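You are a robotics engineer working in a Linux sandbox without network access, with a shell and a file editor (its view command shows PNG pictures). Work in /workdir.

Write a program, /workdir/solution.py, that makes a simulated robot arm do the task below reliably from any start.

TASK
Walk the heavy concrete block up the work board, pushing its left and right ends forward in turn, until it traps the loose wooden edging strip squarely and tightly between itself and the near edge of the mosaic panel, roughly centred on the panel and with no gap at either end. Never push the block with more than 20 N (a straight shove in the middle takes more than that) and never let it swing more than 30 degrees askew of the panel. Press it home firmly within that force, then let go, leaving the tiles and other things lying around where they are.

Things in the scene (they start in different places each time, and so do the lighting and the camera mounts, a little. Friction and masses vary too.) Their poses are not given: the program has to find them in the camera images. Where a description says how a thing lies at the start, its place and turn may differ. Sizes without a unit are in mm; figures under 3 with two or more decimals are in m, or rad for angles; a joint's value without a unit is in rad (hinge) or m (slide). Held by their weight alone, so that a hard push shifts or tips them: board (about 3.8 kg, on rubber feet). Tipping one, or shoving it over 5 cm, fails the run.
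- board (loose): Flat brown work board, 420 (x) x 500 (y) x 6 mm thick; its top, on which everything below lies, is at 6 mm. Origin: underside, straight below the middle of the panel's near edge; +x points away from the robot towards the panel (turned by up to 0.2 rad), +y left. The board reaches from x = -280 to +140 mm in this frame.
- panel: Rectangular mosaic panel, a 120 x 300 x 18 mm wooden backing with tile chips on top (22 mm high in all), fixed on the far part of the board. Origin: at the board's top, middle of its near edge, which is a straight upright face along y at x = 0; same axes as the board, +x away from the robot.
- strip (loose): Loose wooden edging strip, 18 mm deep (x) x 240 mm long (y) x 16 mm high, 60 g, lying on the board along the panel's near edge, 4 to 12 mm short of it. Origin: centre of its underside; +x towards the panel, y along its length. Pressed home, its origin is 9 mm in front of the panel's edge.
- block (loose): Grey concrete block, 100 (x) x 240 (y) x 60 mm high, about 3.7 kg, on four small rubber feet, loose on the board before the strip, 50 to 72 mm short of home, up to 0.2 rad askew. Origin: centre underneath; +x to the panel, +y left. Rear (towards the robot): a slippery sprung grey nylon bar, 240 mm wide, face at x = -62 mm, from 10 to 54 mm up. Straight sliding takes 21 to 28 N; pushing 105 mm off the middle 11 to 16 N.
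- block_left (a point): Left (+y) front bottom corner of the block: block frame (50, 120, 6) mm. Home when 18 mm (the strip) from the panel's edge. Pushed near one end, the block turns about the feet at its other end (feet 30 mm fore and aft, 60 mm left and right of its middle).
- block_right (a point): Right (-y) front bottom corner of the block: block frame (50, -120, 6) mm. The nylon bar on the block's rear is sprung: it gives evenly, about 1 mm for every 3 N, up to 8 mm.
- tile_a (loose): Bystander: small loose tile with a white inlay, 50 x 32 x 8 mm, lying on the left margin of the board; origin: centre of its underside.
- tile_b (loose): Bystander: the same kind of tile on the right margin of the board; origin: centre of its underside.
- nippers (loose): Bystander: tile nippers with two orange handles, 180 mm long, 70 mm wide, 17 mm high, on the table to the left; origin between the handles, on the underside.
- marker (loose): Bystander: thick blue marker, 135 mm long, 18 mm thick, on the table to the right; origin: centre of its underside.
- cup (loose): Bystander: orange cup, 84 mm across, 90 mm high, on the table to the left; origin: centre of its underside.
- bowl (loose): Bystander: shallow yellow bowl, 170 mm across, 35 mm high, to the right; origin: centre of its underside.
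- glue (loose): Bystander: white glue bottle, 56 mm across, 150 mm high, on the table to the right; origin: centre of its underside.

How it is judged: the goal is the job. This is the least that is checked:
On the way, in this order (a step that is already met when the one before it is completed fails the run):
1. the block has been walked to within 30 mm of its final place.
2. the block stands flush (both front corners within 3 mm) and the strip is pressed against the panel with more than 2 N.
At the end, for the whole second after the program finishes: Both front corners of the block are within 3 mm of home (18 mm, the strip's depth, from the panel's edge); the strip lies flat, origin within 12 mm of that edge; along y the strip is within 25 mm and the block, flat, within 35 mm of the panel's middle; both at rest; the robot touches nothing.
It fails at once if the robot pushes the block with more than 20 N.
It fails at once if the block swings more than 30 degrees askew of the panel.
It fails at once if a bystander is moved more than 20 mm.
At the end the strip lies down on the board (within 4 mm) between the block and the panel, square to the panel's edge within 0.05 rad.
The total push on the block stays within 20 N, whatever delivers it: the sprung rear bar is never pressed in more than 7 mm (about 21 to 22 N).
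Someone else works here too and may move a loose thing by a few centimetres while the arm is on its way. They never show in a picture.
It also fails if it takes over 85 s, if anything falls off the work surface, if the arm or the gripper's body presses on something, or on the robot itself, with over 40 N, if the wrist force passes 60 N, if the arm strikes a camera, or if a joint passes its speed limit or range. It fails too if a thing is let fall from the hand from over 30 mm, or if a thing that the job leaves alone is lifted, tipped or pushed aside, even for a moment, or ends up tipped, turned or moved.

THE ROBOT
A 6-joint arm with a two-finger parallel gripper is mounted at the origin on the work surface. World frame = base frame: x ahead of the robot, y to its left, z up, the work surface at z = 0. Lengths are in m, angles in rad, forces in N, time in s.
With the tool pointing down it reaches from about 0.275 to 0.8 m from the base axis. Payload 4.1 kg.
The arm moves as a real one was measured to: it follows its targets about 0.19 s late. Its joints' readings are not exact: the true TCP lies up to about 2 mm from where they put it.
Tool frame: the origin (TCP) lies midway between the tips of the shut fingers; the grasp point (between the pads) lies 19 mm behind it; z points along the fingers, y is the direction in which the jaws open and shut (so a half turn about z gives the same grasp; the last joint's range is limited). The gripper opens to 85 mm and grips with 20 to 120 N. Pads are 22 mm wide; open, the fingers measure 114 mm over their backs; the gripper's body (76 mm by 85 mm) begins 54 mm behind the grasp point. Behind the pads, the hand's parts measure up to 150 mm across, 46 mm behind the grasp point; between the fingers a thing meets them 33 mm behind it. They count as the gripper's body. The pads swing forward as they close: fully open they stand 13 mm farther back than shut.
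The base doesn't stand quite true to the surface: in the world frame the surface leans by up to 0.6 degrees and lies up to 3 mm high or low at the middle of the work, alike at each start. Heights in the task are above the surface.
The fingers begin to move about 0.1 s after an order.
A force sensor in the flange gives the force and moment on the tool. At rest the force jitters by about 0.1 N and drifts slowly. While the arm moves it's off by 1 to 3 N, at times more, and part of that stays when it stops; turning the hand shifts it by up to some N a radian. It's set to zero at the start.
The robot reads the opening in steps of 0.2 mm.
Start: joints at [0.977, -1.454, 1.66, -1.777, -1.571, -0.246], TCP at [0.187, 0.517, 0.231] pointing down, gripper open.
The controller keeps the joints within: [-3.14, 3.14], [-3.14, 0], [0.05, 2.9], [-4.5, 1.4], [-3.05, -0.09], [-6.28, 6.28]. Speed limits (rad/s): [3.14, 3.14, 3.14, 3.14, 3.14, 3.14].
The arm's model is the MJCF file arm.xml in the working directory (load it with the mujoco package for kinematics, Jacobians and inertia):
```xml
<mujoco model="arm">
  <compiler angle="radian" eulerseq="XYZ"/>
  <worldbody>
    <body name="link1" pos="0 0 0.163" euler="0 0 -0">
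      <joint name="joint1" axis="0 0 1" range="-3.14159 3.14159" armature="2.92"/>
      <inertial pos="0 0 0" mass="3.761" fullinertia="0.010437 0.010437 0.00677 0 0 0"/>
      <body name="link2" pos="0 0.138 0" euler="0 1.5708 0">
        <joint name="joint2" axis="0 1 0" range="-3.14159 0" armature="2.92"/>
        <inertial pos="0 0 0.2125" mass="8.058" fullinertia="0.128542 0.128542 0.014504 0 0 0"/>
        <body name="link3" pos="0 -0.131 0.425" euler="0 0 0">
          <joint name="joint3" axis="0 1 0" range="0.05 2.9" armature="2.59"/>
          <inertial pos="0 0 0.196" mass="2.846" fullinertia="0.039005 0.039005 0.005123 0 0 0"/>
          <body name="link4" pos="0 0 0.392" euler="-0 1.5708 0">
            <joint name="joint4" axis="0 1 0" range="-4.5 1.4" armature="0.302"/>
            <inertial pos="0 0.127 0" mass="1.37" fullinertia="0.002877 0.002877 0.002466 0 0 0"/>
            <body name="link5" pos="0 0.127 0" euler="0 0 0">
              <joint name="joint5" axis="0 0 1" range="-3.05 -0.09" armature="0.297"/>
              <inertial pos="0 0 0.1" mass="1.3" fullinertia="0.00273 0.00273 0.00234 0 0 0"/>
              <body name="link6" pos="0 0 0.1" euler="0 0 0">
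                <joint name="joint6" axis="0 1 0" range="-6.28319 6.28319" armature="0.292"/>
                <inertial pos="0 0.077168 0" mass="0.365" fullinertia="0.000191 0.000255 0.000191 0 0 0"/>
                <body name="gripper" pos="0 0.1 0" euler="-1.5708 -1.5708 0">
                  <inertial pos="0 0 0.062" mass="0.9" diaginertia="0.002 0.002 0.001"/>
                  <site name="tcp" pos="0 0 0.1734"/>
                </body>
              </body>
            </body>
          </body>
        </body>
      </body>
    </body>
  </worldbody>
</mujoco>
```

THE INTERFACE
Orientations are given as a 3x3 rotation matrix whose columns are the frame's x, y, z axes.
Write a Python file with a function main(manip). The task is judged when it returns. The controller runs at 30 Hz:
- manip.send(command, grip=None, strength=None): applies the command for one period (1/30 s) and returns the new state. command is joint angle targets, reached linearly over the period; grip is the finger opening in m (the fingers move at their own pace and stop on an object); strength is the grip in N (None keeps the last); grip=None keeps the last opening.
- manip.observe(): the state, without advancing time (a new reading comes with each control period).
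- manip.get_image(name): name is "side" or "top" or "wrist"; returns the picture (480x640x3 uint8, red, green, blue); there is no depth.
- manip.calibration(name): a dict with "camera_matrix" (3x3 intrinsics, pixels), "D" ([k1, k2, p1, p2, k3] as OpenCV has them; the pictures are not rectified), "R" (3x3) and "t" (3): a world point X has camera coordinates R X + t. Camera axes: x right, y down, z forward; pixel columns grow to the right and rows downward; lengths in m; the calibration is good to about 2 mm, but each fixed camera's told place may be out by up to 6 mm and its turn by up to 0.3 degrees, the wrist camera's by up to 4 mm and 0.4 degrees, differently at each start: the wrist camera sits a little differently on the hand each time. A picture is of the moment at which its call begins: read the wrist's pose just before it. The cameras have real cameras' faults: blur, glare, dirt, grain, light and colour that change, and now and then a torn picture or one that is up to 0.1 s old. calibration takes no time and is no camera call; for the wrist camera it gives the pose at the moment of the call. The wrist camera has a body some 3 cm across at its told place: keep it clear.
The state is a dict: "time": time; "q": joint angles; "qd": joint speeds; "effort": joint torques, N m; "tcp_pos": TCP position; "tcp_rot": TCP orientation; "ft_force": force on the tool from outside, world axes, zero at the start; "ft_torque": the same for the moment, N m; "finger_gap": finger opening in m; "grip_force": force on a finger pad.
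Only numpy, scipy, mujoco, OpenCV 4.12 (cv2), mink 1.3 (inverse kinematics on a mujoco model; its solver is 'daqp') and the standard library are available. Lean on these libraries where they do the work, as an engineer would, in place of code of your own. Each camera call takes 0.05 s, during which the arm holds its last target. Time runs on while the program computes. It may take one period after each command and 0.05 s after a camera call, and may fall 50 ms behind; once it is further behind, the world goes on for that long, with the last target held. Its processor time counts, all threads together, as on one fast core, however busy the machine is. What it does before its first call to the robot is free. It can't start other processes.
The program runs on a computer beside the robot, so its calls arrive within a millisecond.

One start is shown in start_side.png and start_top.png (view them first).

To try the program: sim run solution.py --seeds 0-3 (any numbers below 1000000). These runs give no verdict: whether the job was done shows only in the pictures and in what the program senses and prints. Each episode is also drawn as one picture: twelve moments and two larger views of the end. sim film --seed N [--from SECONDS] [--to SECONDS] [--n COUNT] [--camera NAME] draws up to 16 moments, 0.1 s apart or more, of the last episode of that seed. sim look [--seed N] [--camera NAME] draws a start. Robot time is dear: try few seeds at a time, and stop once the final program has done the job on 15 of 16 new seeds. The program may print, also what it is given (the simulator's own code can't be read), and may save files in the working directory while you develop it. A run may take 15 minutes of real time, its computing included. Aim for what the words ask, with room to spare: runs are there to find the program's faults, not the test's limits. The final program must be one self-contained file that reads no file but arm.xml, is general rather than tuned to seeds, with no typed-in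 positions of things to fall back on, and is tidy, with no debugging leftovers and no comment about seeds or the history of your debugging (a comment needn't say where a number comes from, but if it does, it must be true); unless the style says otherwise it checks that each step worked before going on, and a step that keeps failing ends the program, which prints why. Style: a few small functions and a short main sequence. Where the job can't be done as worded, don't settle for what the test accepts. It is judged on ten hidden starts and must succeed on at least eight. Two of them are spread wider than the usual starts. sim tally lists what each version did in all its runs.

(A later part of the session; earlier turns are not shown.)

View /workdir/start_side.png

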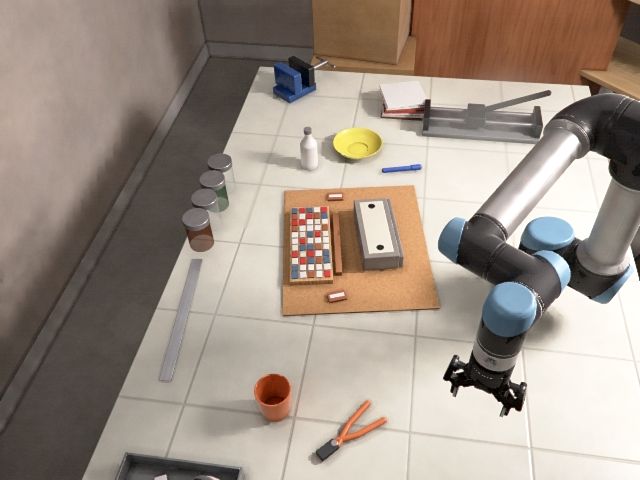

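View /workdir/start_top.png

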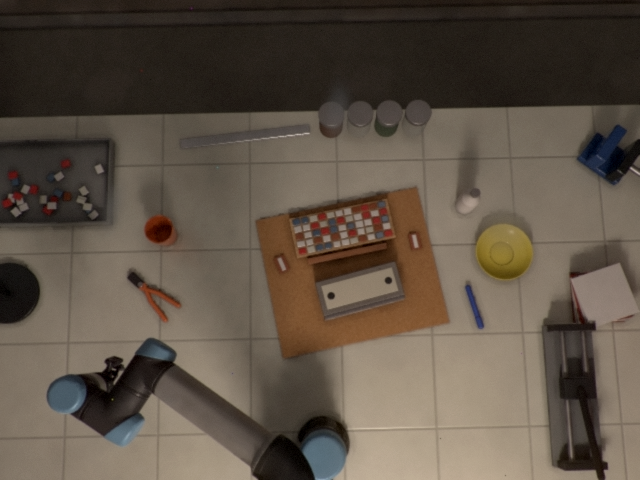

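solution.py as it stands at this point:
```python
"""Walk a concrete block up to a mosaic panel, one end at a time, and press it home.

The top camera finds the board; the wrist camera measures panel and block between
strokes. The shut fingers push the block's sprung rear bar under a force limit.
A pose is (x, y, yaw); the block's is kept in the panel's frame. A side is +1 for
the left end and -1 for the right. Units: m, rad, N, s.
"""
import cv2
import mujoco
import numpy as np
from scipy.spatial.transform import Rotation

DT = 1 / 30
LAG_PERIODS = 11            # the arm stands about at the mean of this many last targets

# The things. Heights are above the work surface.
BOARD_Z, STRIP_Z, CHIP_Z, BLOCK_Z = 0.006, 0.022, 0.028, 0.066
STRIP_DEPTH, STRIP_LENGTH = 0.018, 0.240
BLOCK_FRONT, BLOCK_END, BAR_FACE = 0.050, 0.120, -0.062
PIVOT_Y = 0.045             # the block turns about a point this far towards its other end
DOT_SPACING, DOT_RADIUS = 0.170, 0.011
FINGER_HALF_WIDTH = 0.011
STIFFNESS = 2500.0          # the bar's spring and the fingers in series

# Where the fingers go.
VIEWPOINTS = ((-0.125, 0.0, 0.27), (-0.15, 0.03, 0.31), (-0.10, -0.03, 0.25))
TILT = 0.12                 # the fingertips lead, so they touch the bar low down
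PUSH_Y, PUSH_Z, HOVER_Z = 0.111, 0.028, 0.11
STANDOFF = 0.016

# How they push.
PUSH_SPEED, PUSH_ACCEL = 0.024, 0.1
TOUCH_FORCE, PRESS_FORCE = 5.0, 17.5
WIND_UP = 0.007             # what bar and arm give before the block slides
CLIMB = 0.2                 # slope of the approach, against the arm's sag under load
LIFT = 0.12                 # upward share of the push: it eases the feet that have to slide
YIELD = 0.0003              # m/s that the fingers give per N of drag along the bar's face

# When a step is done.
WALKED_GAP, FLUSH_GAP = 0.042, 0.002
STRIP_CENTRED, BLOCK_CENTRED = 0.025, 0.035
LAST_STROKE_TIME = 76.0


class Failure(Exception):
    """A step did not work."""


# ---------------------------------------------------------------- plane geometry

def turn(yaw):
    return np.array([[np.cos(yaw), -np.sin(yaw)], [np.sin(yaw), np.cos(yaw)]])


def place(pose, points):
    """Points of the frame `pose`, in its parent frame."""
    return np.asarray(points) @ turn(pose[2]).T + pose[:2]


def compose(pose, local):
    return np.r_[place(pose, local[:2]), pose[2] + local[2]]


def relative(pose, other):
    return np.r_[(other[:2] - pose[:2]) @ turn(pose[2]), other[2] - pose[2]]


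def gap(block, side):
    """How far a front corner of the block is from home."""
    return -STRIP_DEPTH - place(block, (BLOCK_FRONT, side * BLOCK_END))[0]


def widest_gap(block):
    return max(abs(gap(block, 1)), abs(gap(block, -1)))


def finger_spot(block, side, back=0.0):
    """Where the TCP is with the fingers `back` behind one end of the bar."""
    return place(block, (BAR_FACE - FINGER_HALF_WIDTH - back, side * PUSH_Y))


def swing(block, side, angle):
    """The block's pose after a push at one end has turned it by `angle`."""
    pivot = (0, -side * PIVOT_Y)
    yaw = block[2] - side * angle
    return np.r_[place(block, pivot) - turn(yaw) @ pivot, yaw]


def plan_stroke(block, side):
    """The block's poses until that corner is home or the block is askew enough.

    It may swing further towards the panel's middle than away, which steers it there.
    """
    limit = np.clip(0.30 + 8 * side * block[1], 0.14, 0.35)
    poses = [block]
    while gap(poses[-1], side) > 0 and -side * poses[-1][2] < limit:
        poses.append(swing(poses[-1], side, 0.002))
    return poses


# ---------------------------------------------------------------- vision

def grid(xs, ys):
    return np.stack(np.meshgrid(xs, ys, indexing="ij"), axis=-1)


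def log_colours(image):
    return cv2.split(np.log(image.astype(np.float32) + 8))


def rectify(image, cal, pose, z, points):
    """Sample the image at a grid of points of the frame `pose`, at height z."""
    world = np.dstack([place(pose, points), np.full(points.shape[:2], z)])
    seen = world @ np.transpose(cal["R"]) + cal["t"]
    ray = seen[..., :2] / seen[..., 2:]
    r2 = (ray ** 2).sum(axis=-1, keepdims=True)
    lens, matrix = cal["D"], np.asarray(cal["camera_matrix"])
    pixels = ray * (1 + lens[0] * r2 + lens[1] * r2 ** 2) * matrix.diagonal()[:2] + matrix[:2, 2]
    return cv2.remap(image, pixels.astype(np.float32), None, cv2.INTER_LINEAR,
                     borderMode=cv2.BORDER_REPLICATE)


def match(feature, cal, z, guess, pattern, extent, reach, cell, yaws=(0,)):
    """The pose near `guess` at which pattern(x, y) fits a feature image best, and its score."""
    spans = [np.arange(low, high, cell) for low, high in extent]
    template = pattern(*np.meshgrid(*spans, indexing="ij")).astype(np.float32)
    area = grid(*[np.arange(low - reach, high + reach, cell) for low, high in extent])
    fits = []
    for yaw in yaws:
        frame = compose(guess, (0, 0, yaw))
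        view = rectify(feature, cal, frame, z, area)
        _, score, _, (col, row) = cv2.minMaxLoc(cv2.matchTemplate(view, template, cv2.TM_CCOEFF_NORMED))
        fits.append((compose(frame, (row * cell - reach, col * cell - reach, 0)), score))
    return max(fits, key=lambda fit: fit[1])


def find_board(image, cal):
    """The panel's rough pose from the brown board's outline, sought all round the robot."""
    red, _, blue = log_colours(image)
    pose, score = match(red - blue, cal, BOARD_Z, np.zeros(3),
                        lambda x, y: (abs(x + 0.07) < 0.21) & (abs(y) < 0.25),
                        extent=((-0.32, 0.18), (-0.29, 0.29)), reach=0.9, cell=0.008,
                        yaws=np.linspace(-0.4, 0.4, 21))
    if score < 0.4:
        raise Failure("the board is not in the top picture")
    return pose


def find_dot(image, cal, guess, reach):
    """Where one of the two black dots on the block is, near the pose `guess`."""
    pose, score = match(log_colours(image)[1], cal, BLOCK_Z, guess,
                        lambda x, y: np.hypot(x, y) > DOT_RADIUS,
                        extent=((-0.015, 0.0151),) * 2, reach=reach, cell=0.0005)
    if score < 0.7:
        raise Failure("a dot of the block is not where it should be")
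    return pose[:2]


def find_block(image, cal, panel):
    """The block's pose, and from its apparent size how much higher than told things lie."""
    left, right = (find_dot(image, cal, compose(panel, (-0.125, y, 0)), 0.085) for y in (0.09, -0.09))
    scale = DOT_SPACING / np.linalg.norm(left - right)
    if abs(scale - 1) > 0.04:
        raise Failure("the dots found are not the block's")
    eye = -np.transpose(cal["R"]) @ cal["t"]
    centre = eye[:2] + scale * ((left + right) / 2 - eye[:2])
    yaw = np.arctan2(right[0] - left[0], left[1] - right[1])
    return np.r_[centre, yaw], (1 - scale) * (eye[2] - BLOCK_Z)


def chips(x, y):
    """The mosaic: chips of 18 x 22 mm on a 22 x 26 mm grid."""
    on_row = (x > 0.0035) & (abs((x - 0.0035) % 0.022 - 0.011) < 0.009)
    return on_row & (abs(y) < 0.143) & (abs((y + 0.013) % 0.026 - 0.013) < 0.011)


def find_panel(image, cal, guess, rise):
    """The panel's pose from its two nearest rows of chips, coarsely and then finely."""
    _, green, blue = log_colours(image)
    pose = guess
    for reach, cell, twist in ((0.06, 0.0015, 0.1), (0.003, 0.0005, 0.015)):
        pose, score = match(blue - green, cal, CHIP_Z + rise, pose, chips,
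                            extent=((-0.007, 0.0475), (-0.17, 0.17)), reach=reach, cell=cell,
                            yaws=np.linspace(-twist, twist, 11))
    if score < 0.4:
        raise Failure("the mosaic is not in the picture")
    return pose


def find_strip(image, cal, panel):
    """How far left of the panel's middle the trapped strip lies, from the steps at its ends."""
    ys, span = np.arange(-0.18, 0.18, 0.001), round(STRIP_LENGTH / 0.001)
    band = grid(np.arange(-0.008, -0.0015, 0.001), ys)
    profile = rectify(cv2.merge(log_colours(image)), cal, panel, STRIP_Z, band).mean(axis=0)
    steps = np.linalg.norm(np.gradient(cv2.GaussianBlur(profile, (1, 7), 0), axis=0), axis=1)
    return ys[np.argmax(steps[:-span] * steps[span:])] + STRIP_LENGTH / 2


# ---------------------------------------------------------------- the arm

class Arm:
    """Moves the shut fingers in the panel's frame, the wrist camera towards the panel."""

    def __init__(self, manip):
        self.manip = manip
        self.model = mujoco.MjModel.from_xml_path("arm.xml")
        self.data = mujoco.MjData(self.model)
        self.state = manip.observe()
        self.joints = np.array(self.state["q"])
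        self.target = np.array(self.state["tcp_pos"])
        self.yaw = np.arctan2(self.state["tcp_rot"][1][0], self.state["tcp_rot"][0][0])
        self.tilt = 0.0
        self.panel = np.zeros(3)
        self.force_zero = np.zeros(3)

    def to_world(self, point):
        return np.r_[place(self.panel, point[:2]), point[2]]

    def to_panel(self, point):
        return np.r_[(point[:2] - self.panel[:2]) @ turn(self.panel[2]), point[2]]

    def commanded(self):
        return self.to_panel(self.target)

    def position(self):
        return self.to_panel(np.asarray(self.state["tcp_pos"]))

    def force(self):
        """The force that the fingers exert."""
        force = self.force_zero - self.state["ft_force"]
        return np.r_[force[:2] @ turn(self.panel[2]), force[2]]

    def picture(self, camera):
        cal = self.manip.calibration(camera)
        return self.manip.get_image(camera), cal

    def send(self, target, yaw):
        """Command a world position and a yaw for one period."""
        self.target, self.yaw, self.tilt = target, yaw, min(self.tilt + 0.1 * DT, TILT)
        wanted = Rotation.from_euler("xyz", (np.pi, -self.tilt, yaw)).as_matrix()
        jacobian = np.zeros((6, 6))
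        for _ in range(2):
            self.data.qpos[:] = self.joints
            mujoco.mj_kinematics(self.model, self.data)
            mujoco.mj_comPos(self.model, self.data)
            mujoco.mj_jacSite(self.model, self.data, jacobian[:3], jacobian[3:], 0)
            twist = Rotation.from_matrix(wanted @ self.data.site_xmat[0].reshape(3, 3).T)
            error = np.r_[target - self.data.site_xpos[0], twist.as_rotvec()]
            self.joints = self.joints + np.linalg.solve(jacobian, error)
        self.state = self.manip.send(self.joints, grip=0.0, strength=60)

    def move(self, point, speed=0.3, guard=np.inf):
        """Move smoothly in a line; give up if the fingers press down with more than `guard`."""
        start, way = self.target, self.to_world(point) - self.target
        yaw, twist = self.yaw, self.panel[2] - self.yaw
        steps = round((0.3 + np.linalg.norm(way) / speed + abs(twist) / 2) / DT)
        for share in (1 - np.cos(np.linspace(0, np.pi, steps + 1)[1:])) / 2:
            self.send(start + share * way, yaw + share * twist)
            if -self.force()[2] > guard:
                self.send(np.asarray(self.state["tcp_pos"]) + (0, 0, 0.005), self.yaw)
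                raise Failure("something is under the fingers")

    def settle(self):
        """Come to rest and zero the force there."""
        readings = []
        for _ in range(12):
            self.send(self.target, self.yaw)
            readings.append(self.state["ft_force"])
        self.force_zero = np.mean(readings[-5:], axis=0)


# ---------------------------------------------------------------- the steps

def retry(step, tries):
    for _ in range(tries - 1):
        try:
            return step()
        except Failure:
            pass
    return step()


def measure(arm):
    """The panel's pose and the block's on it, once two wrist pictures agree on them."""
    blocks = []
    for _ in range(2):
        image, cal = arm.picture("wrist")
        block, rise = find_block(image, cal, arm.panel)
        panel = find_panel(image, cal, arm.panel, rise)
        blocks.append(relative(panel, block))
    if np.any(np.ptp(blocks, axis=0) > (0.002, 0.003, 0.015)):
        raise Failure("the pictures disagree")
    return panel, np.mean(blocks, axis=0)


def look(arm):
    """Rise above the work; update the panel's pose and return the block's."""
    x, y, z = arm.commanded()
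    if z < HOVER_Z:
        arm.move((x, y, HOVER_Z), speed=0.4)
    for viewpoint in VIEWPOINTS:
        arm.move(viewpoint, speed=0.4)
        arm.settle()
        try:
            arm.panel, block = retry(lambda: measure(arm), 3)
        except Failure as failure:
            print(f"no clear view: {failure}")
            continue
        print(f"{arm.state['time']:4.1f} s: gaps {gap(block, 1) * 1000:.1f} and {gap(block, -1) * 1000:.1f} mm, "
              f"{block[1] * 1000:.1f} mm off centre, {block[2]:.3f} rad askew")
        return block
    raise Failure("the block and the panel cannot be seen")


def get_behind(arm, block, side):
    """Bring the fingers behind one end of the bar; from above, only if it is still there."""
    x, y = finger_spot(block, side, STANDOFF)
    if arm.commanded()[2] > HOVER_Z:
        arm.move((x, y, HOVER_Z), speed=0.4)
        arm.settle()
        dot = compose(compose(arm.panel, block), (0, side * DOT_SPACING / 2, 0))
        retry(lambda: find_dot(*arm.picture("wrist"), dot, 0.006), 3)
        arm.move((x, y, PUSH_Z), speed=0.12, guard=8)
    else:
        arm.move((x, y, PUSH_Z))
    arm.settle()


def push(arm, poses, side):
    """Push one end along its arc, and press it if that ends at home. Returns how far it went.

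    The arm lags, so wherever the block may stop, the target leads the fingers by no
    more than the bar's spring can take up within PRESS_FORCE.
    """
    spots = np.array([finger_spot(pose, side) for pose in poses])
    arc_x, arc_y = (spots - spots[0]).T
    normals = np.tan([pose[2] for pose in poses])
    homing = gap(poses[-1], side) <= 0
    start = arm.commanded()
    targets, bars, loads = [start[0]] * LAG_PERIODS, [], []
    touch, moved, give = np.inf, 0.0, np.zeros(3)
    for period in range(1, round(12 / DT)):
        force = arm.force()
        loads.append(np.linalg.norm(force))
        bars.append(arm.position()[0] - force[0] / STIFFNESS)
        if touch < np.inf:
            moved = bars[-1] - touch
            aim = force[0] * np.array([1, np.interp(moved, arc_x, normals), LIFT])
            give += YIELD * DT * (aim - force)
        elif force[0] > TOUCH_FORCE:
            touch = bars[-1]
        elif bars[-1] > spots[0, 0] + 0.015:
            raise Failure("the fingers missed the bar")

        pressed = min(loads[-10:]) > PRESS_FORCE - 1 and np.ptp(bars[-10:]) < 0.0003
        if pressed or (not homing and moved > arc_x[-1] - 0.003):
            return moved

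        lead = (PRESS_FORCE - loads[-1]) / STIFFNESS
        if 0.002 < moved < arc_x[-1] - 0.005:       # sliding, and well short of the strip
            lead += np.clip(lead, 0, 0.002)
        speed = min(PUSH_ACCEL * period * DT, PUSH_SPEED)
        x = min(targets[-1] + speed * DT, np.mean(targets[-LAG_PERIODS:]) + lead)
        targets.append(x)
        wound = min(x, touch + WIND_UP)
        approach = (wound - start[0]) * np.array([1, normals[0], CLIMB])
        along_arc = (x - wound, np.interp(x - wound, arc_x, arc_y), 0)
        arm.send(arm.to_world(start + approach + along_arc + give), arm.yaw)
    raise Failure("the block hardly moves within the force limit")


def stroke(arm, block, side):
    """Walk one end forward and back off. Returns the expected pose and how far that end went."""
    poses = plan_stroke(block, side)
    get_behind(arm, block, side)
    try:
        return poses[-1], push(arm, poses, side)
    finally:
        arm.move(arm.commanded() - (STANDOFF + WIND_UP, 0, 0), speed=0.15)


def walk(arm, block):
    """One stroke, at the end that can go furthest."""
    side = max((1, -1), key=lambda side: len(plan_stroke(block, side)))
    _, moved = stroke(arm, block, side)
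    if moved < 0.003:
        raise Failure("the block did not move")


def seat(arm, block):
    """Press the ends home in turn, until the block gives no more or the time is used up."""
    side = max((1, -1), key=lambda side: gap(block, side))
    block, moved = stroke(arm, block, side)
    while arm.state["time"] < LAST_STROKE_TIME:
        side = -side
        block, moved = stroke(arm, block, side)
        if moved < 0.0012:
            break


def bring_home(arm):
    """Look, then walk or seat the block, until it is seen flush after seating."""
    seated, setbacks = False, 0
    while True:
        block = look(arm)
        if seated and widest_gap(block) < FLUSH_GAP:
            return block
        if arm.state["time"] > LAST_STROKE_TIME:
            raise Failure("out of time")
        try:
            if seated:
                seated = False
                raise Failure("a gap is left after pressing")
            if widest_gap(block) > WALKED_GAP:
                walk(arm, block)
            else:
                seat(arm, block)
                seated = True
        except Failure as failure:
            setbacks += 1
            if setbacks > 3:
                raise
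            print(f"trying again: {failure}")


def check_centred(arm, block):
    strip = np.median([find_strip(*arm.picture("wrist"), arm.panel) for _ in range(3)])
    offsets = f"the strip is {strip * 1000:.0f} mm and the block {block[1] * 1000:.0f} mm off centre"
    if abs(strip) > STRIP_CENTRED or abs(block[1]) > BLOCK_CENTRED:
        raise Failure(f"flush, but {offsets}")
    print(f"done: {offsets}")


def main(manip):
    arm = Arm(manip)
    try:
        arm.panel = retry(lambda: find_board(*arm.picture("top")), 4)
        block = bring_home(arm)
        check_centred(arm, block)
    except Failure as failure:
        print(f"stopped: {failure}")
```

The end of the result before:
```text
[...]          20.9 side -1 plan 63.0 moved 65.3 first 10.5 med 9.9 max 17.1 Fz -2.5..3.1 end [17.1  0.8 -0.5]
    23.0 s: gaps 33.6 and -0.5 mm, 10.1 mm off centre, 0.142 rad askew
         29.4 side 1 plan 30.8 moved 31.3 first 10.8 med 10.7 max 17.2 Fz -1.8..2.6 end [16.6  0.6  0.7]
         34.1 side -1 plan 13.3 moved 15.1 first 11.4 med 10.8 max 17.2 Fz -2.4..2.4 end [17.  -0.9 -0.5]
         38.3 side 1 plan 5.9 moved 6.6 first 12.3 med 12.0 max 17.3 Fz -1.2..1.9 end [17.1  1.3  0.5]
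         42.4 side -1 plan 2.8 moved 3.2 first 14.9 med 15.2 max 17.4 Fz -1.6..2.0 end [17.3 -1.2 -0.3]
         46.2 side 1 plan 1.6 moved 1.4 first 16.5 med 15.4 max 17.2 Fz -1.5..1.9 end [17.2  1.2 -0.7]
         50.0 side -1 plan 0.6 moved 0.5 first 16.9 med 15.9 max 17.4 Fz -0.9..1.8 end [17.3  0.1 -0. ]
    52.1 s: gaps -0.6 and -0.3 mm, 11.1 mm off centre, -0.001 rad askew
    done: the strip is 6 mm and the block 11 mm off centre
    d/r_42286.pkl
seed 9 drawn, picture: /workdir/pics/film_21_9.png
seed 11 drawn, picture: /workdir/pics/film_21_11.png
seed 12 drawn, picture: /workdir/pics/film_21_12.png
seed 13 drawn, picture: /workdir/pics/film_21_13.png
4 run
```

```bash
cd /workdir; cat > t6.py <<'E'
import pickle,sys
from solution import *
rows=[]
for f in sys.argv[1:]:
    log,pics=pickle.load(open(f,'rb'))
    g=find_board(pics[0][3],pics[0][2]); views=[];tl=-9
    for n,t,cal,im in pics[1:]:
        if (-cal['R'].T@cal['t'])[2]<.33 or t-tl<2: continue
        tl=t
        b,rise=find_block(im,cal,g); g=find_panel(im,cal,g,rise)
        v=rectify(im,cal,g,STRIP_Z+rise,grid(np.arange(.02,-.05,-.0005),np.arange(.17,-.17,-.0005)))
        for y in (-.12,.12): cv2.line(v,(int((.17-y)/.0005),0),(int((.17-y)/.0005),30),(0,255,0))
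        views.append(v)
    y0=find_strip(im,cal,g)
    for y in (y0-.12,y0+.12): cv2.line(v,(int((.17-y)/.0005),75),(int((.17-y)/.0005),100),(255,0,0))
    rows.append(np.hstack([views[0],views[1],views[-1]]))
cv2.imwrite('m.png',np.vstack(rows)[...,::-1])
E
python t6.py d/r_70592.pkl d/r_101152.pkl d/r_117831.pkl d/r_42286.pkl d/r_288929.pkl d/r_342741.pkl
```

View /workdir/m.png

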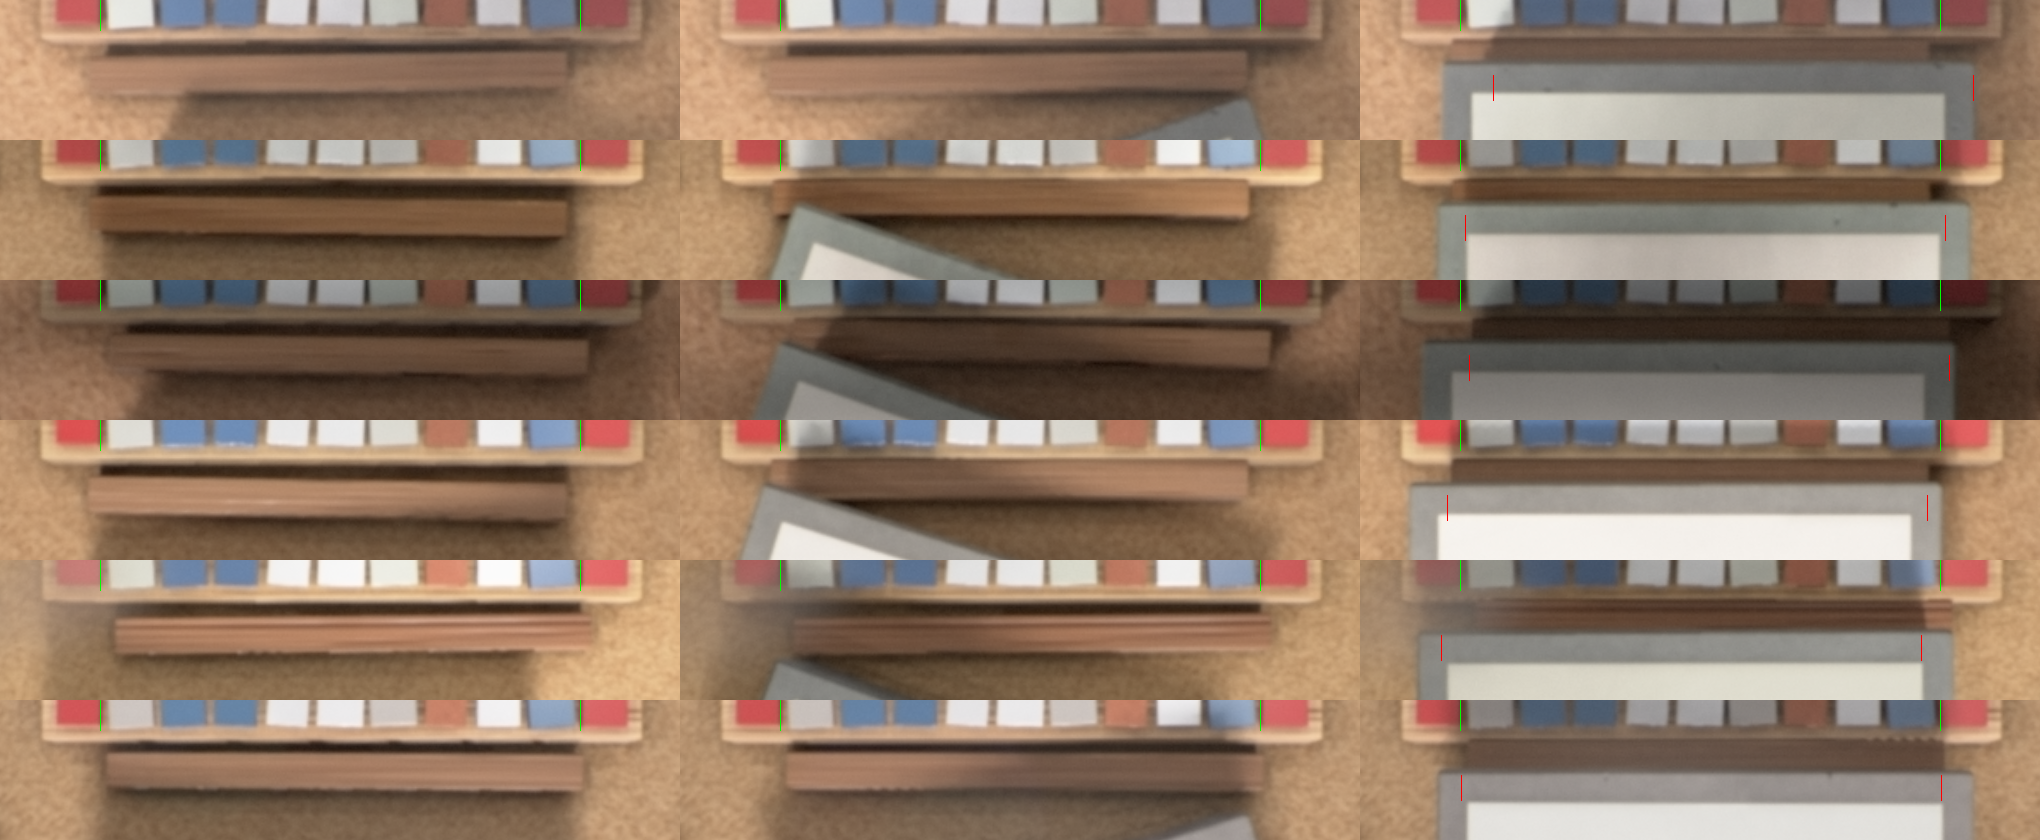

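```bash
cd /workdir; cat > t7.py <<'E'
import pickle,sys
from solution import *
for f in sys.argv[1:]:
    log,pics=pickle.load(open(f,'rb'))
    g=find_board(pics[0][3],pics[0][2]); n,t,cal,im=pics[-1]
    b,rise=find_block(im,cal,g); g=find_panel(im,cal,g,rise)
    r,gr,bl=[np.log(c+1.) for c in cv2.split(im.astype(np.float32))]; out=[]
    ys=np.arange(-.18,.18,.001)
    for feat in (r-gr, r-2*gr+bl, r-1.6*gr+.6*bl):
        p=rectify(feat,cal,g,STRIP_Z,grid(np.arange(-.009,-.0015,.001),ys)).mean(0)
        for w in (8,20):
            k=np.r_[-np.ones(w),np.ones(w),np.zeros(240-2*w),np.ones(w),-np.ones(w)]
            c=np.correlate(p,k); out.append(round((ys[c.argmax()+w]+.12)*1e3))
    print(f,out)
E
python t7.py d/r_70592.pkl d/r_101152.pkl d/r_117831.pkl d/r_42286.pkl d/r_288929.pkl d/r_342741.pkl d/r_{141256,209659,260900,26768,69458}.pkl; echo truth 6 6 -4 6 -7 -2 -2 2 2 -3 5
```

```text
d/r_70592.pkl [5, 7, 6, 5, 5, 6]
d/r_101152.pkl [0, 0, 9, 16, 8, 8]
d/r_117831.pkl [-24, -24, -2, -1, 31, 31]
d/r_42286.pkl [0, -2, 8, 8, 7, 6]
d/r_288929.pkl [-5, -13, -5, -5, -5, -6]
d/r_342741.pkl [-1, -1, -3, -2, -2, -2]
d/r_141256.pkl [-3, -5, -2, -2, -2, -3]
d/r_209659.pkl [2, -1, 4, 4, 2, 3]
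d/r_260900.pkl [3, 3, 3, 3, 3, 3]
d/r_26768.pkl [-18, -17, -1, -1, -2, -3]
d/r_69458.pkl [9, 10, 6, 7, 7, 9]
truth 6 6 -4 6 -7 -2 -2 2 2 -3 5
```

```bash
cd /workdir; cat > ed.py <<'E'
s=open('solution.py').read()
def sub(a,b,new):
    global s
    i=s.index(a); j=s.index(b,i) if b else len(s); s=s[:i]+new+s[j:]
def rep(a,b):
    global s
    assert a in s,a; s=s.replace(a,b)
sub('def find_strip','# ----','''def find_strip(image, cal, panel):
    """How far left of the panel's middle the trapped strip lies, from the hue at its ends."""
    red, green, blue = log_colours(image, floor=1)
    cell, rim = 0.001, 8
    ys = np.arange(-0.18, 0.18, cell)
    band = grid(np.arange(-0.009, -0.0015, cell), ys)
    hue = rectify(red - 2 * green + blue, cal, panel, STRIP_Z, band).mean(axis=0)
    ends = np.repeat([-1, 1, 0, 1, -1], [rim, rim, round(STRIP_LENGTH / cell) - 2 * rim, rim, rim])
    return ys[np.correlate(hue, ends).argmax() + rim] + STRIP_LENGTH / 2


''')
rep('''def log_colours(image):
    return cv2.split(np.log(image.astype(np.float32) + 8))''','''def log_colours(image, floor=8):
    return cv2.split(np.log(image.astype(np.float32) + floor))''')
rep('''def widest_gap(block):
    return max(abs(gap(block, 1)), abs(gap(block, -1)))
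''','''def lagging_side(block):
    return 1 if block[2] > 0 else -1


def is_flush(block):
    """No gap at either end, and the strip's depth still between block and panel."""
    return all(-0.004 < gap(block, side) < FLUSH_GAP for side in (1, -1))
''')
rep("0.042, 0.002","0.042, 0.0015")
rep("seated and widest_gap(block) < FLUSH_GAP","seated and is_flush(block)")
rep("widest_gap(block) > WALKED_GAP","gap(block, lagging_side(block)) > WALKED_GAP")
rep("side = max((1, -1), key=lambda side: gap(block, side))","side = lagging_side(block)")
rep('''            return moved

''','''            return moved
        if moved > arc_x[-1] + 0.012:
            raise Failure("the block did not stop at the strip")

''')
rep("    block, moved = stroke(arm, block, side)\n    while","    block, _ = stroke(arm, block, side)\n    while")
open('solution.py','w').write(s)
E
python ed.py
cat > inj.py <<'E'
S={}; exec(open('solution.py').read(),S)
import numpy as np
def main(m):
    ol=S['look']; n=[0]
    def look(arm):
        b=ol(arm); n[0]+=1
        if n[0]==1: print('inject +25 mm x'); return b+(0.025,0,0)
        if n[0]==3: print('inject 25 mm y'); return b+(0,0.025,0)
        return b
    S['look']=look
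    try: S['main'](m)
    finally: S['look']=ol
E
sim run inj.py --seeds 14
```

```text
seed 14: ran (64.88 s, 1.44 s of it while the program computed)
  peaks (forces smoothed over 0.04 s; joint_speed as a share of its limit): {'wrist_N': 17.21, 'joint_speed': 0.32}
  printed:
     2.9 s: gaps 40.0 and 82.5 mm, 2.5 mm off centre, -0.178 rad askew
    inject +25 mm x
    trying again: a dot of the block is not where it should be
     6.1 s: gaps 39.8 and 82.5 mm, 2.8 mm off centre, -0.179 rad askew
    15.5 s: gaps 78.1 and 10.1 mm, -1.6 mm off centre, 0.288 rad askew
    inject 25 mm y
    trying again: a dot of the block is not where it should be
    18.7 s: gaps 78.0 and 10.0 mm, -1.2 mm off centre, 0.287 rad askew
    29.2 s: gaps -1.7 and 48.1 mm, 3.6 mm off centre, -0.209 rad askew
    38.3 s: gaps 22.3 and -0.8 mm, -0.3 mm off centre, 0.096 rad askew
    63.1 s: gaps -1.5 and -0.4 mm, 0.5 mm off centre, -0.004 rad askew
    done: the strip is 1 mm and the block 1 mm off centre
seed 14 drawn, picture: /workdir/pics/film_22_14.png
1 run
```

```bash
cd /workdir; sim run solution.py --seeds 100-103; sim run solution.py --seeds 104-107
```

```text
seed 100: ran (56.49 s, 0.88 s of it while the program computed)
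  peaks (forces smoothed over 0.04 s; joint_speed as a share of its limit): {'wrist_N': 17.46, 'joint_speed': 0.3}
  printed:
     3.3 s: gaps 45.9 and 67.2 mm, -8.8 mm off centre, -0.089 rad askew
    13.9 s: gaps 82.9 and -1.1 mm, -11.1 mm off centre, 0.357 rad askew
    24.4 s: gaps -1.5 and 36.9 mm, -5.3 mm off centre, -0.161 rad askew
    54.8 s: gaps -1.2 and -0.5 mm, -7.5 mm off centre, -0.003 rad askew
    done: the strip is 1 mm and the block -8 mm off centre
seed 101: ran (57.33 s, 1.03 s of it while the program computed)
  peaks (forces smoothed over 0.04 s; joint_speed as a share of its limit): {'wrist_N': 17.54, 'joint_speed': 0.36}
  printed:
     3.1 s: gaps 58.4 and 41.3 mm, -8.4 mm off centre, 0.072 rad askew
    11.6 s: gaps 9.2 and 65.9 mm, -6.8 mm off centre, -0.238 rad askew
    21.7 s: gaps 42.8 and -3.3 mm, -11.3 mm off centre, 0.193 rad askew
    30.9 s: gaps -1.3 and 17.5 mm, -9.1 mm off centre, -0.078 rad askew
    55.6 s: gaps -1.5 and -1.5 mm, -9.5 mm off centre, -0.000 rad askew
    done: the strip is 8 mm and the block -10 mm off centre
seed 102: ran (49.45 s, 0.87 s of it while the program computed)
  peaks (forces smoothed over 0.04 s; joint_speed as a share of its limit): {'wrist_N': 16.98, 'joint_speed': 0.29}
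  printed:
     2.9 s: gaps 41.7 and 56.9 mm, -7.1 mm off centre, -0.064 rad askew
    12.9 s: gaps 73.3 and -1.2 mm, -8.8 mm off centre, 0.316 rad askew
    22.6 s: gaps -1.4 and 32.7 mm, -3.6 mm off centre, -0.143 rad askew
    47.7 s: gaps -0.4 and -0.7 mm, -5.2 mm off centre, 0.002 rad askew
    done: the strip is -1 mm and the block -5 mm off centre
seed 103: ran (58.59 s, 1.06 s of it while the program computed)
  peaks (forces smoothed over 0.04 s; joint_speed as a share of its limit): {'wrist_N': 17.2, 'joint_speed': 0.37}
  printed:
     3.2 s: gaps 66.4 and 44.6 mm, -1.6 mm off centre, 0.091 rad askew
    12.3 s: gaps 6.0 and 75.7 mm, -0.2 mm off centre, -0.295 rad askew
    22.7 s: gaps 43.6 and -1.2 mm, -6.4 mm off centre, 0.188 rad askew
    31.8 s: gaps -1.5 and 19.9 mm, -4.0 mm off centre, -0.089 rad askew
    56.9 s: gaps -1.1 and -1.1 mm, -5.1 mm off centre, -0.000 rad askew
    done: the strip is -7 mm and the block -5 mm off centre
seed 100 drawn, picture: /workdir/pics/film_26_100.png
seed 101 drawn, picture: /workdir/pics/film_26_101.png
seed 102 drawn, picture: /workdir/pics/film_26_102.png
seed 103 drawn, picture: /workdir/pics/film_26_103.png
4 run
seed 104: ran (57.88 s, 1.11 s of it while the program computed)
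  peaks (forces smoothed over 0.04 s; joint_speed as a share of its limit): {'wrist_N': 17.42, 'joint_speed': 0.33}
  printed:
     3.0 s: gaps 58.1 and 55.6 mm, 10.6 mm off centre, 0.010 rad askew
    12.0 s: gaps 2.5 and 86.1 mm, 9.9 mm off centre, -0.356 rad askew
    22.6 s: gaps 43.5 and -0.6 mm, 2.5 mm off centre, 0.185 rad askew
    31.7 s: gaps -0.9 and 20.1 mm, 4.6 mm off centre, -0.088 rad askew
    56.1 s: gaps -0.6 and -0.6 mm, 4.1 mm off centre, -0.000 rad askew
    done: the strip is 3 mm and the block 4 mm off centre
seed 105: ran (57.28 s, 1.08 s of it while the program computed)
  peaks (forces smoothed over 0.04 s; joint_speed as a share of its limit): {'wrist_N': 18.08, 'joint_speed': 0.31}
  printed:
     3.0 s: gaps 69.3 and 46.9 mm, -6.3 mm off centre, 0.093 rad askew
    11.7 s: gaps 12.8 and 74.6 mm, -4.5 mm off centre, -0.261 rad askew
    22.0 s: gaps 50.4 and -1.1 mm, -9.5 mm off centre, 0.216 rad askew
    31.1 s: gaps -1.1 and 22.0 mm, -6.6 mm off centre, -0.096 rad askew
    55.5 s: gaps -0.8 and -0.8 mm, -7.3 mm off centre, -0.000 rad askew
    done: the strip is -5 mm and the block -7 mm off centre
seed 106: ran (59.26 s, 1.09 s of it while the program computed)
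  peaks (forces smoothed over 0.04 s; joint_speed as a share of its limit): {'wrist_N': 17.74, 'joint_speed': 0.32}
  printed:
     3.2 s: gaps 44.0 and 85.3 mm, -13.5 mm off centre, -0.173 rad askew
    13.4 s: gaps 87.5 and 2.9 mm, -16.5 mm off centre, 0.360 rad askew
    24.0 s: gaps -1.8 and 44.2 mm, -10.3 mm off centre, -0.193 rad askew
    33.3 s: gaps 20.4 and -1.3 mm, -13.5 mm off centre, 0.090 rad askew
    57.5 s: gaps -1.5 and -0.8 mm, -12.8 mm off centre, -0.003 rad askew
    done: the strip is -5 mm and the block -13 mm off centre
seed 107: ran (59.13 s, 1.1 s of it while the program computed)
  peaks (forces smoothed over 0.04 s; joint_speed as a share of its limit): {'wrist_N': 17.24, 'joint_speed': 0.34}
  printed:
     3.1 s: gaps 54.0 and 81.0 mm, 9.5 mm off centre, -0.113 rad askew
    11.8 s: gaps 81.8 and 27.4 mm, 6.9 mm off centre, 0.228 rad askew
    22.4 s: gaps -1.8 and 68.4 mm, 10.1 mm off centre, -0.297 rad askew
    32.2 s: gaps 31.5 and -1.4 mm, 4.9 mm off centre, 0.137 rad askew
    57.4 s: gaps -1.7 and -1.0 mm, 6.2 mm off centre, -0.003 rad askew
    done: the strip is -7 mm and the block 6 mm off centre
seed 104 drawn, picture: /workdir/pics/film_30_104.png
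seed 105 drawn, picture: /workdir/pics/film_30_105.png
seed 106 drawn, picture: /workdir/pics/film_30_106.png
seed 107 drawn, picture: /workdir/pics/film_30_107.png
4 run
```

```bash
cd /workdir; sim run solution.py --seeds 108-111; sim run solution.py --seeds 112-115; python -c "
import cv2,glob,numpy as np
a=[cv2.resize(cv2.imread(glob.glob(f'pics/film_*_{s}.png')[0])[675:,:600],(480,360)) for s in range(100,116)]
cv2.imwrite('m.png',np.vstack([np.hstack(a[i:i+4]) for i in range(0,16,4)]))"; sim tally
```

View /workdir/m.png

```text
seed 108: ran (59.23 s, 1.07 s of it while the program computed)
  peaks (forces smoothed over 0.04 s; joint_speed as a share of its limit): {'wrist_N': 17.76, 'joint_speed': 0.31}
  printed:
     3.0 s: gaps 64.3 and 59.7 mm, 4.1 mm off centre, 0.019 rad askew
    11.9 s: gaps 9.1 and 89.5 mm, 3.9 mm off centre, -0.342 rad askew
    23.0 s: gaps 52.7 and -1.1 mm, -3.5 mm off centre, 0.226 rad askew
    32.3 s: gaps -1.0 and 24.1 mm, -0.7 mm off centre, -0.105 rad askew
    57.5 s: gaps -0.4 and -0.4 mm, -2.0 mm off centre, 0.000 rad askew
    done: the strip is -7 mm and the block -2 mm off centre
seed 109: ran (56.76 s, 1.09 s of it while the program computed)
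  peaks (forces smoothed over 0.04 s; joint_speed as a share of its limit): {'wrist_N': 17.17, 'joint_speed': 0.33}
  printed:
     2.7 s: gaps 59.6 and 59.3 mm, 15.9 mm off centre, 0.001 rad askew
    11.6 s: gaps 2.8 and 88.5 mm, 15.2 mm off centre, -0.365 rad askew
    22.1 s: gaps 46.3 and -0.1 mm, 7.5 mm off centre, 0.195 rad askew
    31.1 s: gaps -2.0 and 21.2 mm, 9.7 mm off centre, -0.097 rad askew
    55.0 s: gaps -0.7 and -0.0 mm, 8.7 mm off centre, -0.003 rad askew
    done: the strip is -3 mm and the block 9 mm off centre
seed 110: ran (60.78 s, 1.15 s of it while the program computed)
  peaks (forces smoothed over 0.04 s; joint_speed as a share of its limit): {'wrist_N': 17.66, 'joint_speed': 0.31}
  printed:
     2.8 s: gaps 57.5 and 80.5 mm, -1.4 mm off centre, -0.096 rad askew
    12.4 s: gaps 92.2 and 16.9 mm, -4.1 mm off centre, 0.319 rad askew
    23.5 s: gaps -1.2 and 61.6 mm, 1.7 mm off centre, -0.265 rad askew
    33.3 s: gaps 29.2 and -1.4 mm, -4.0 mm off centre, 0.128 rad askew
    59.0 s: gaps -0.9 and -0.5 mm, -2.3 mm off centre, -0.002 rad askew
    done: the strip is 4 mm and the block -2 mm off centre
seed 111: ran (59.33 s, 1.12 s of it while the program computed)
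  peaks (forces smoothed over 0.04 s; joint_speed as a share of its limit): {'wrist_N': 17.36, 'joint_speed': 0.34}
  printed:
     3.3 s: gaps 75.9 and 55.1 mm, -9.1 mm off centre, 0.087 rad askew
    11.9 s: gaps 25.8 and 80.8 mm, -7.7 mm off centre, -0.231 rad askew
    22.6 s: gaps 68.0 and -1.5 mm, -12.5 mm off centre, 0.294 rad askew
    32.4 s: gaps -1.5 and 30.4 mm, -7.8 mm off centre, -0.133 rad askew
    57.6 s: gaps -0.4 and -1.1 mm, -9.2 mm off centre, 0.003 rad askew
    done: the strip is -5 mm and the block -9 mm off centre
seed 108 drawn, picture: /workdir/pics/film_34_108.png
seed 109 drawn, picture: /workdir/pics/film_34_109.png
seed 110 drawn, picture: /workdir/pics/film_34_110.png
seed 111 drawn, picture: /workdir/pics/film_34_111.png
4 run
seed 112: ran (57.98 s, 1.04 s of it while the program computed)
  peaks (forces smoothed over 0.04 s; joint_speed as a share of its limit): {'wrist_N': 17.37, 'joint_speed': 0.34}
  printed:
     2.8 s: gaps 79.5 and 49.5 mm, 7.5 mm off centre, 0.125 rad askew
    12.4 s: gaps 2.8 and 89.1 mm, 8.1 mm off centre, -0.368 rad askew
    23.0 s: gaps 46.2 and -1.2 mm, 0.6 mm off centre, 0.199 rad askew
    31.9 s: gaps -1.0 and 20.4 mm, 2.7 mm off centre, -0.089 rad askew
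    56.2 s: gaps -0.0 and -0.7 mm, 1.6 mm off centre, 0.003 rad askew
    done: the strip is 0 mm and the block 2 mm off centre
seed 113: ran (57.88 s, 1.04 s of it while the program computed)
  peaks (forces smoothed over 0.04 s; joint_speed as a share of its limit): {'wrist_N': 17.4, 'joint_speed': 0.31}
  printed:
     3.1 s: gaps 74.3 and 65.1 mm, 7.2 mm off centre, 0.039 rad askew
    12.0 s: gaps 12.9 and 98.1 mm, 7.1 mm off centre, -0.363 rad askew
    22.8 s: gaps 61.1 and -1.4 mm, -1.1 mm off centre, 0.263 rad askew
    32.2 s: gaps -1.4 and 27.7 mm, 2.6 mm off centre, -0.122 rad askew
    56.1 s: gaps -0.9 and -0.2 mm, 1.2 mm off centre, -0.003 rad askew
    done: the strip is 8 mm and the block 1 mm off centre
seed 114: ran (54.53 s, 0.84 s of it while the program computed)
  peaks (forces smoothed over 0.04 s; joint_speed as a share of its limit): {'wrist_N': 18.15, 'joint_speed': 0.32}
  printed:
     3.2 s: gaps 28.8 and 76.1 mm, -11.7 mm off centre, -0.198 rad askew
    14.0 s: gaps 68.2 and -1.2 mm, -15.1 mm off centre, 0.293 rad askew
    23.8 s: gaps -1.2 and 31.7 mm, -10.8 mm off centre, -0.138 rad askew
    52.8 s: gaps -1.3 and -0.6 mm, -12.7 mm off centre, -0.003 rad askew
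    done: the strip is 3 mm and the block -13 mm off centre
seed 115: ran (57.91 s, 1.04 s of it while the program computed)
  peaks (forces smoothed over 0.04 s; joint_speed as a share of its limit): {'wrist_N': 17.73, 'joint_speed': 0.33}
  printed:
     3.1 s: gaps 51.4 and 81.8 mm, -2.4 mm off centre, -0.127 rad askew
    12.4 s: gaps 88.9 and 11.1 mm, -5.3 mm off centre, 0.330 rad askew
    23.1 s: gaps -1.4 and 53.6 mm, 0.5 mm off centre, -0.231 rad askew
    32.4 s: gaps 24.6 and -1.9 mm, -3.2 mm off centre, 0.111 rad askew
    56.2 s: gaps -1.2 and -1.2 mm, -2.7 mm off centre, 0.000 rad askew
    done: the strip is -4 mm and the block -3 mm off centre
seed 112 drawn, picture: /workdir/pics/film_38_112.png
seed 113 drawn, picture: /workdir/pics/film_38_113.png
seed 114 drawn, picture: /workdir/pics/film_38_114.png
seed 115 drawn, picture: /workdir/pics/film_38_115.png
4 run
version 1, probe.py: 1 runs, on seeds 0; peak wrist force 0 N, highest fall 0 mm, largest shift of a thing to be left alone 0 mm
version 2, probe.py: 4 runs, on seeds 1-4; peak wrist force 1 N, highest fall 0 mm, largest shift of a thing to be left alone 0 mm
version 3, dev.py: 8 runs, on seeds 1-2,5-7; peak wrist force 18 N, highest fall 0 mm, largest shift of a thing to be left alone 0 mm
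version 4, dev.py: 8 runs, on seeds 1,8-13; peak wrist force 18 N, highest fall 0 mm, largest shift of a thing to be left alone 0 mm
version 5, inj.py: 1 runs, on seeds 14; peak wrist force 17 N, highest fall 0 mm, largest shift of a thing to be left alone 0 mm
version 6, solution.py as it stands: 16 runs, on seeds 100-115; peak wrist force 18 N, highest fall 0 mm, largest shift of a thing to be left alone 0 mm
```

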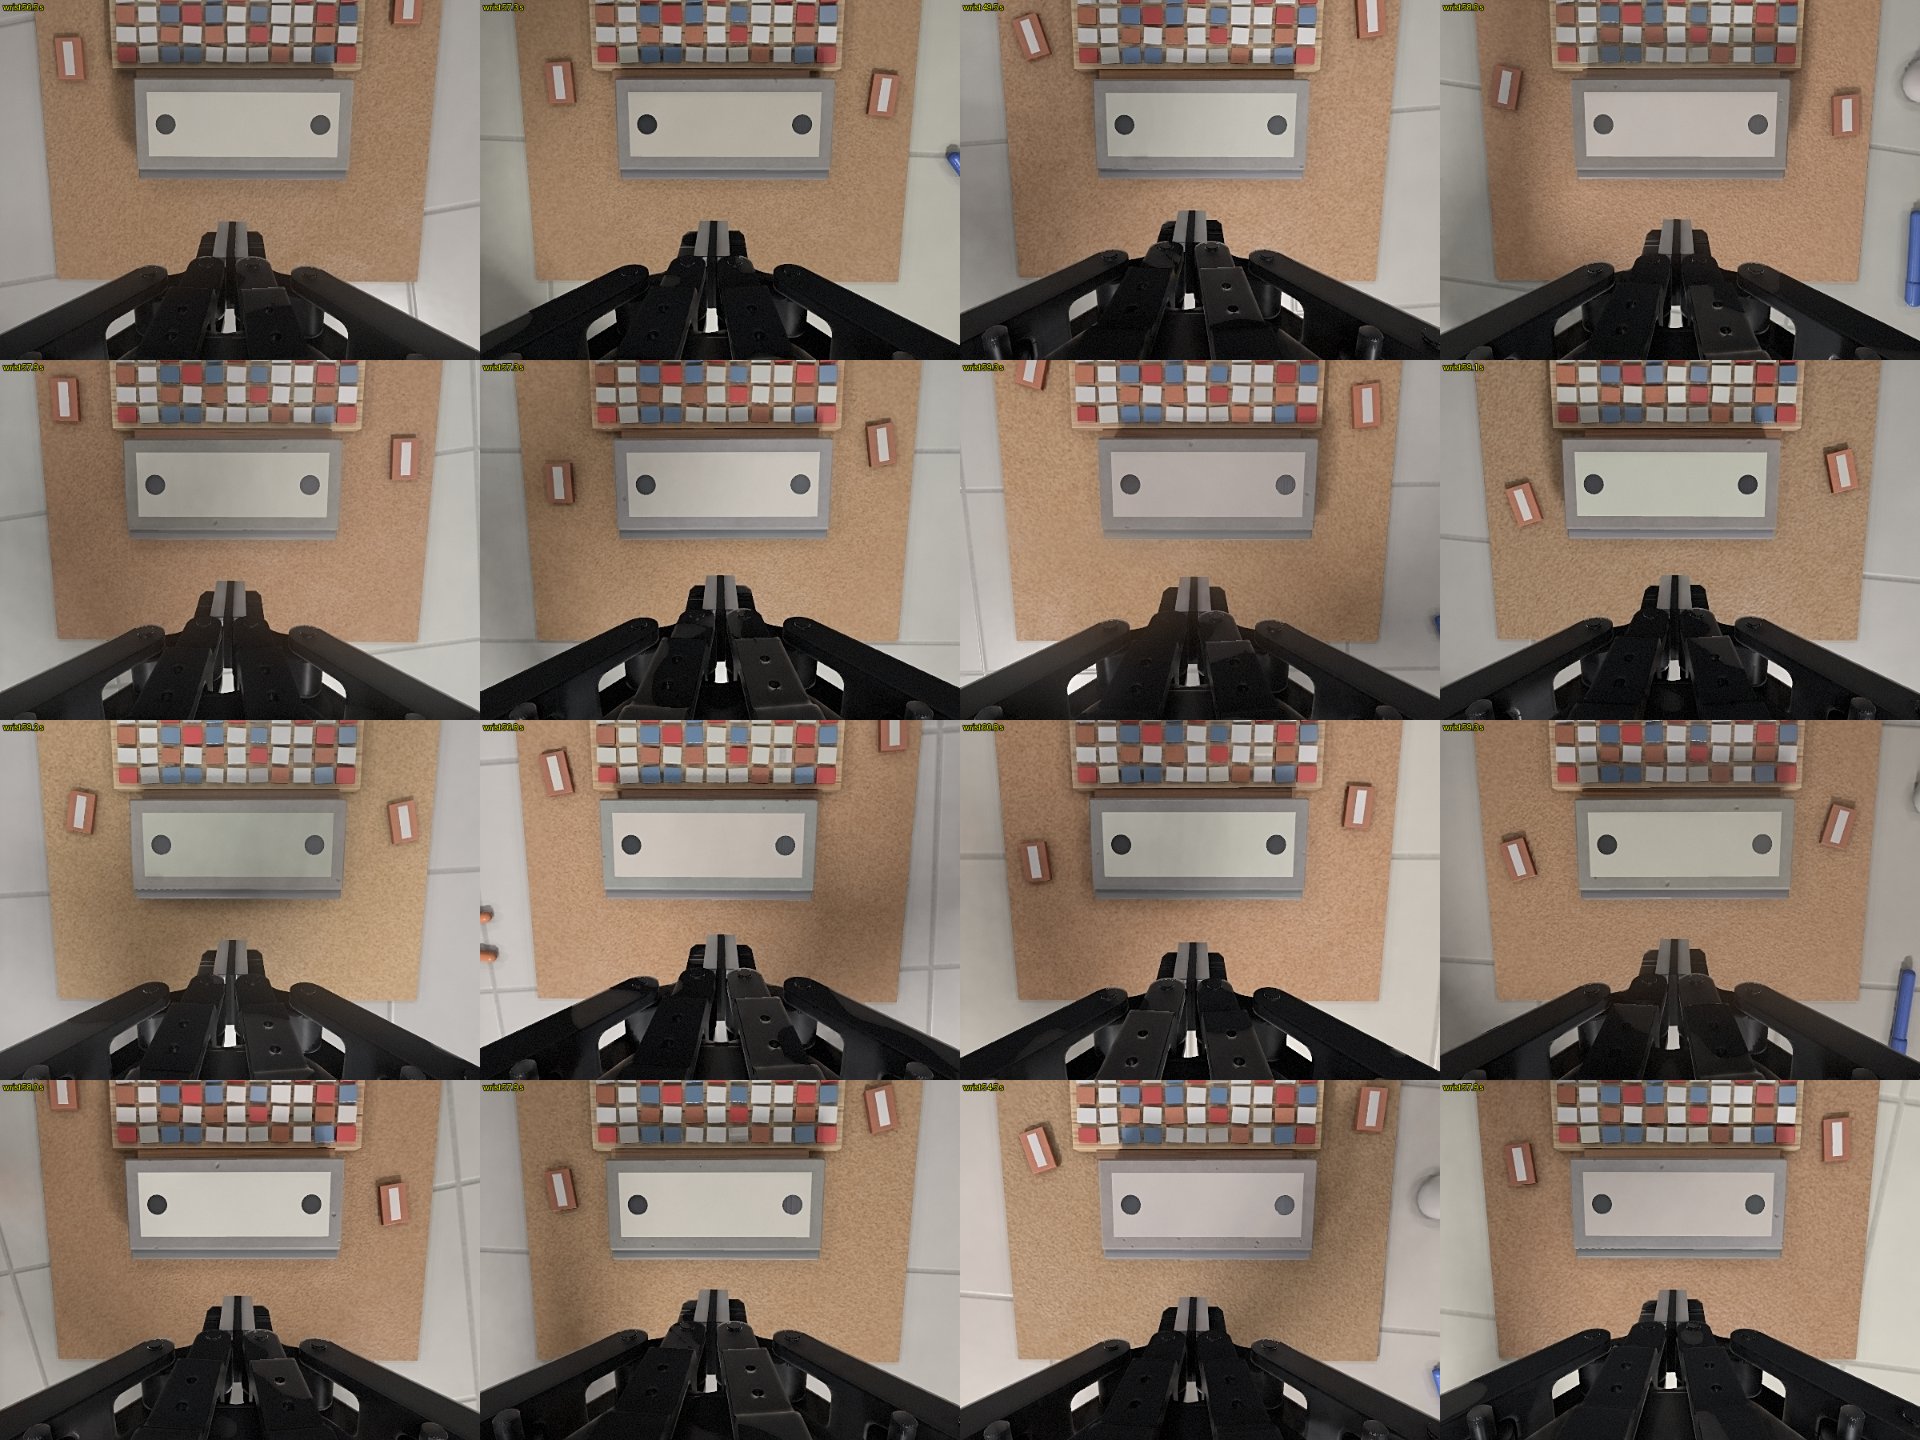

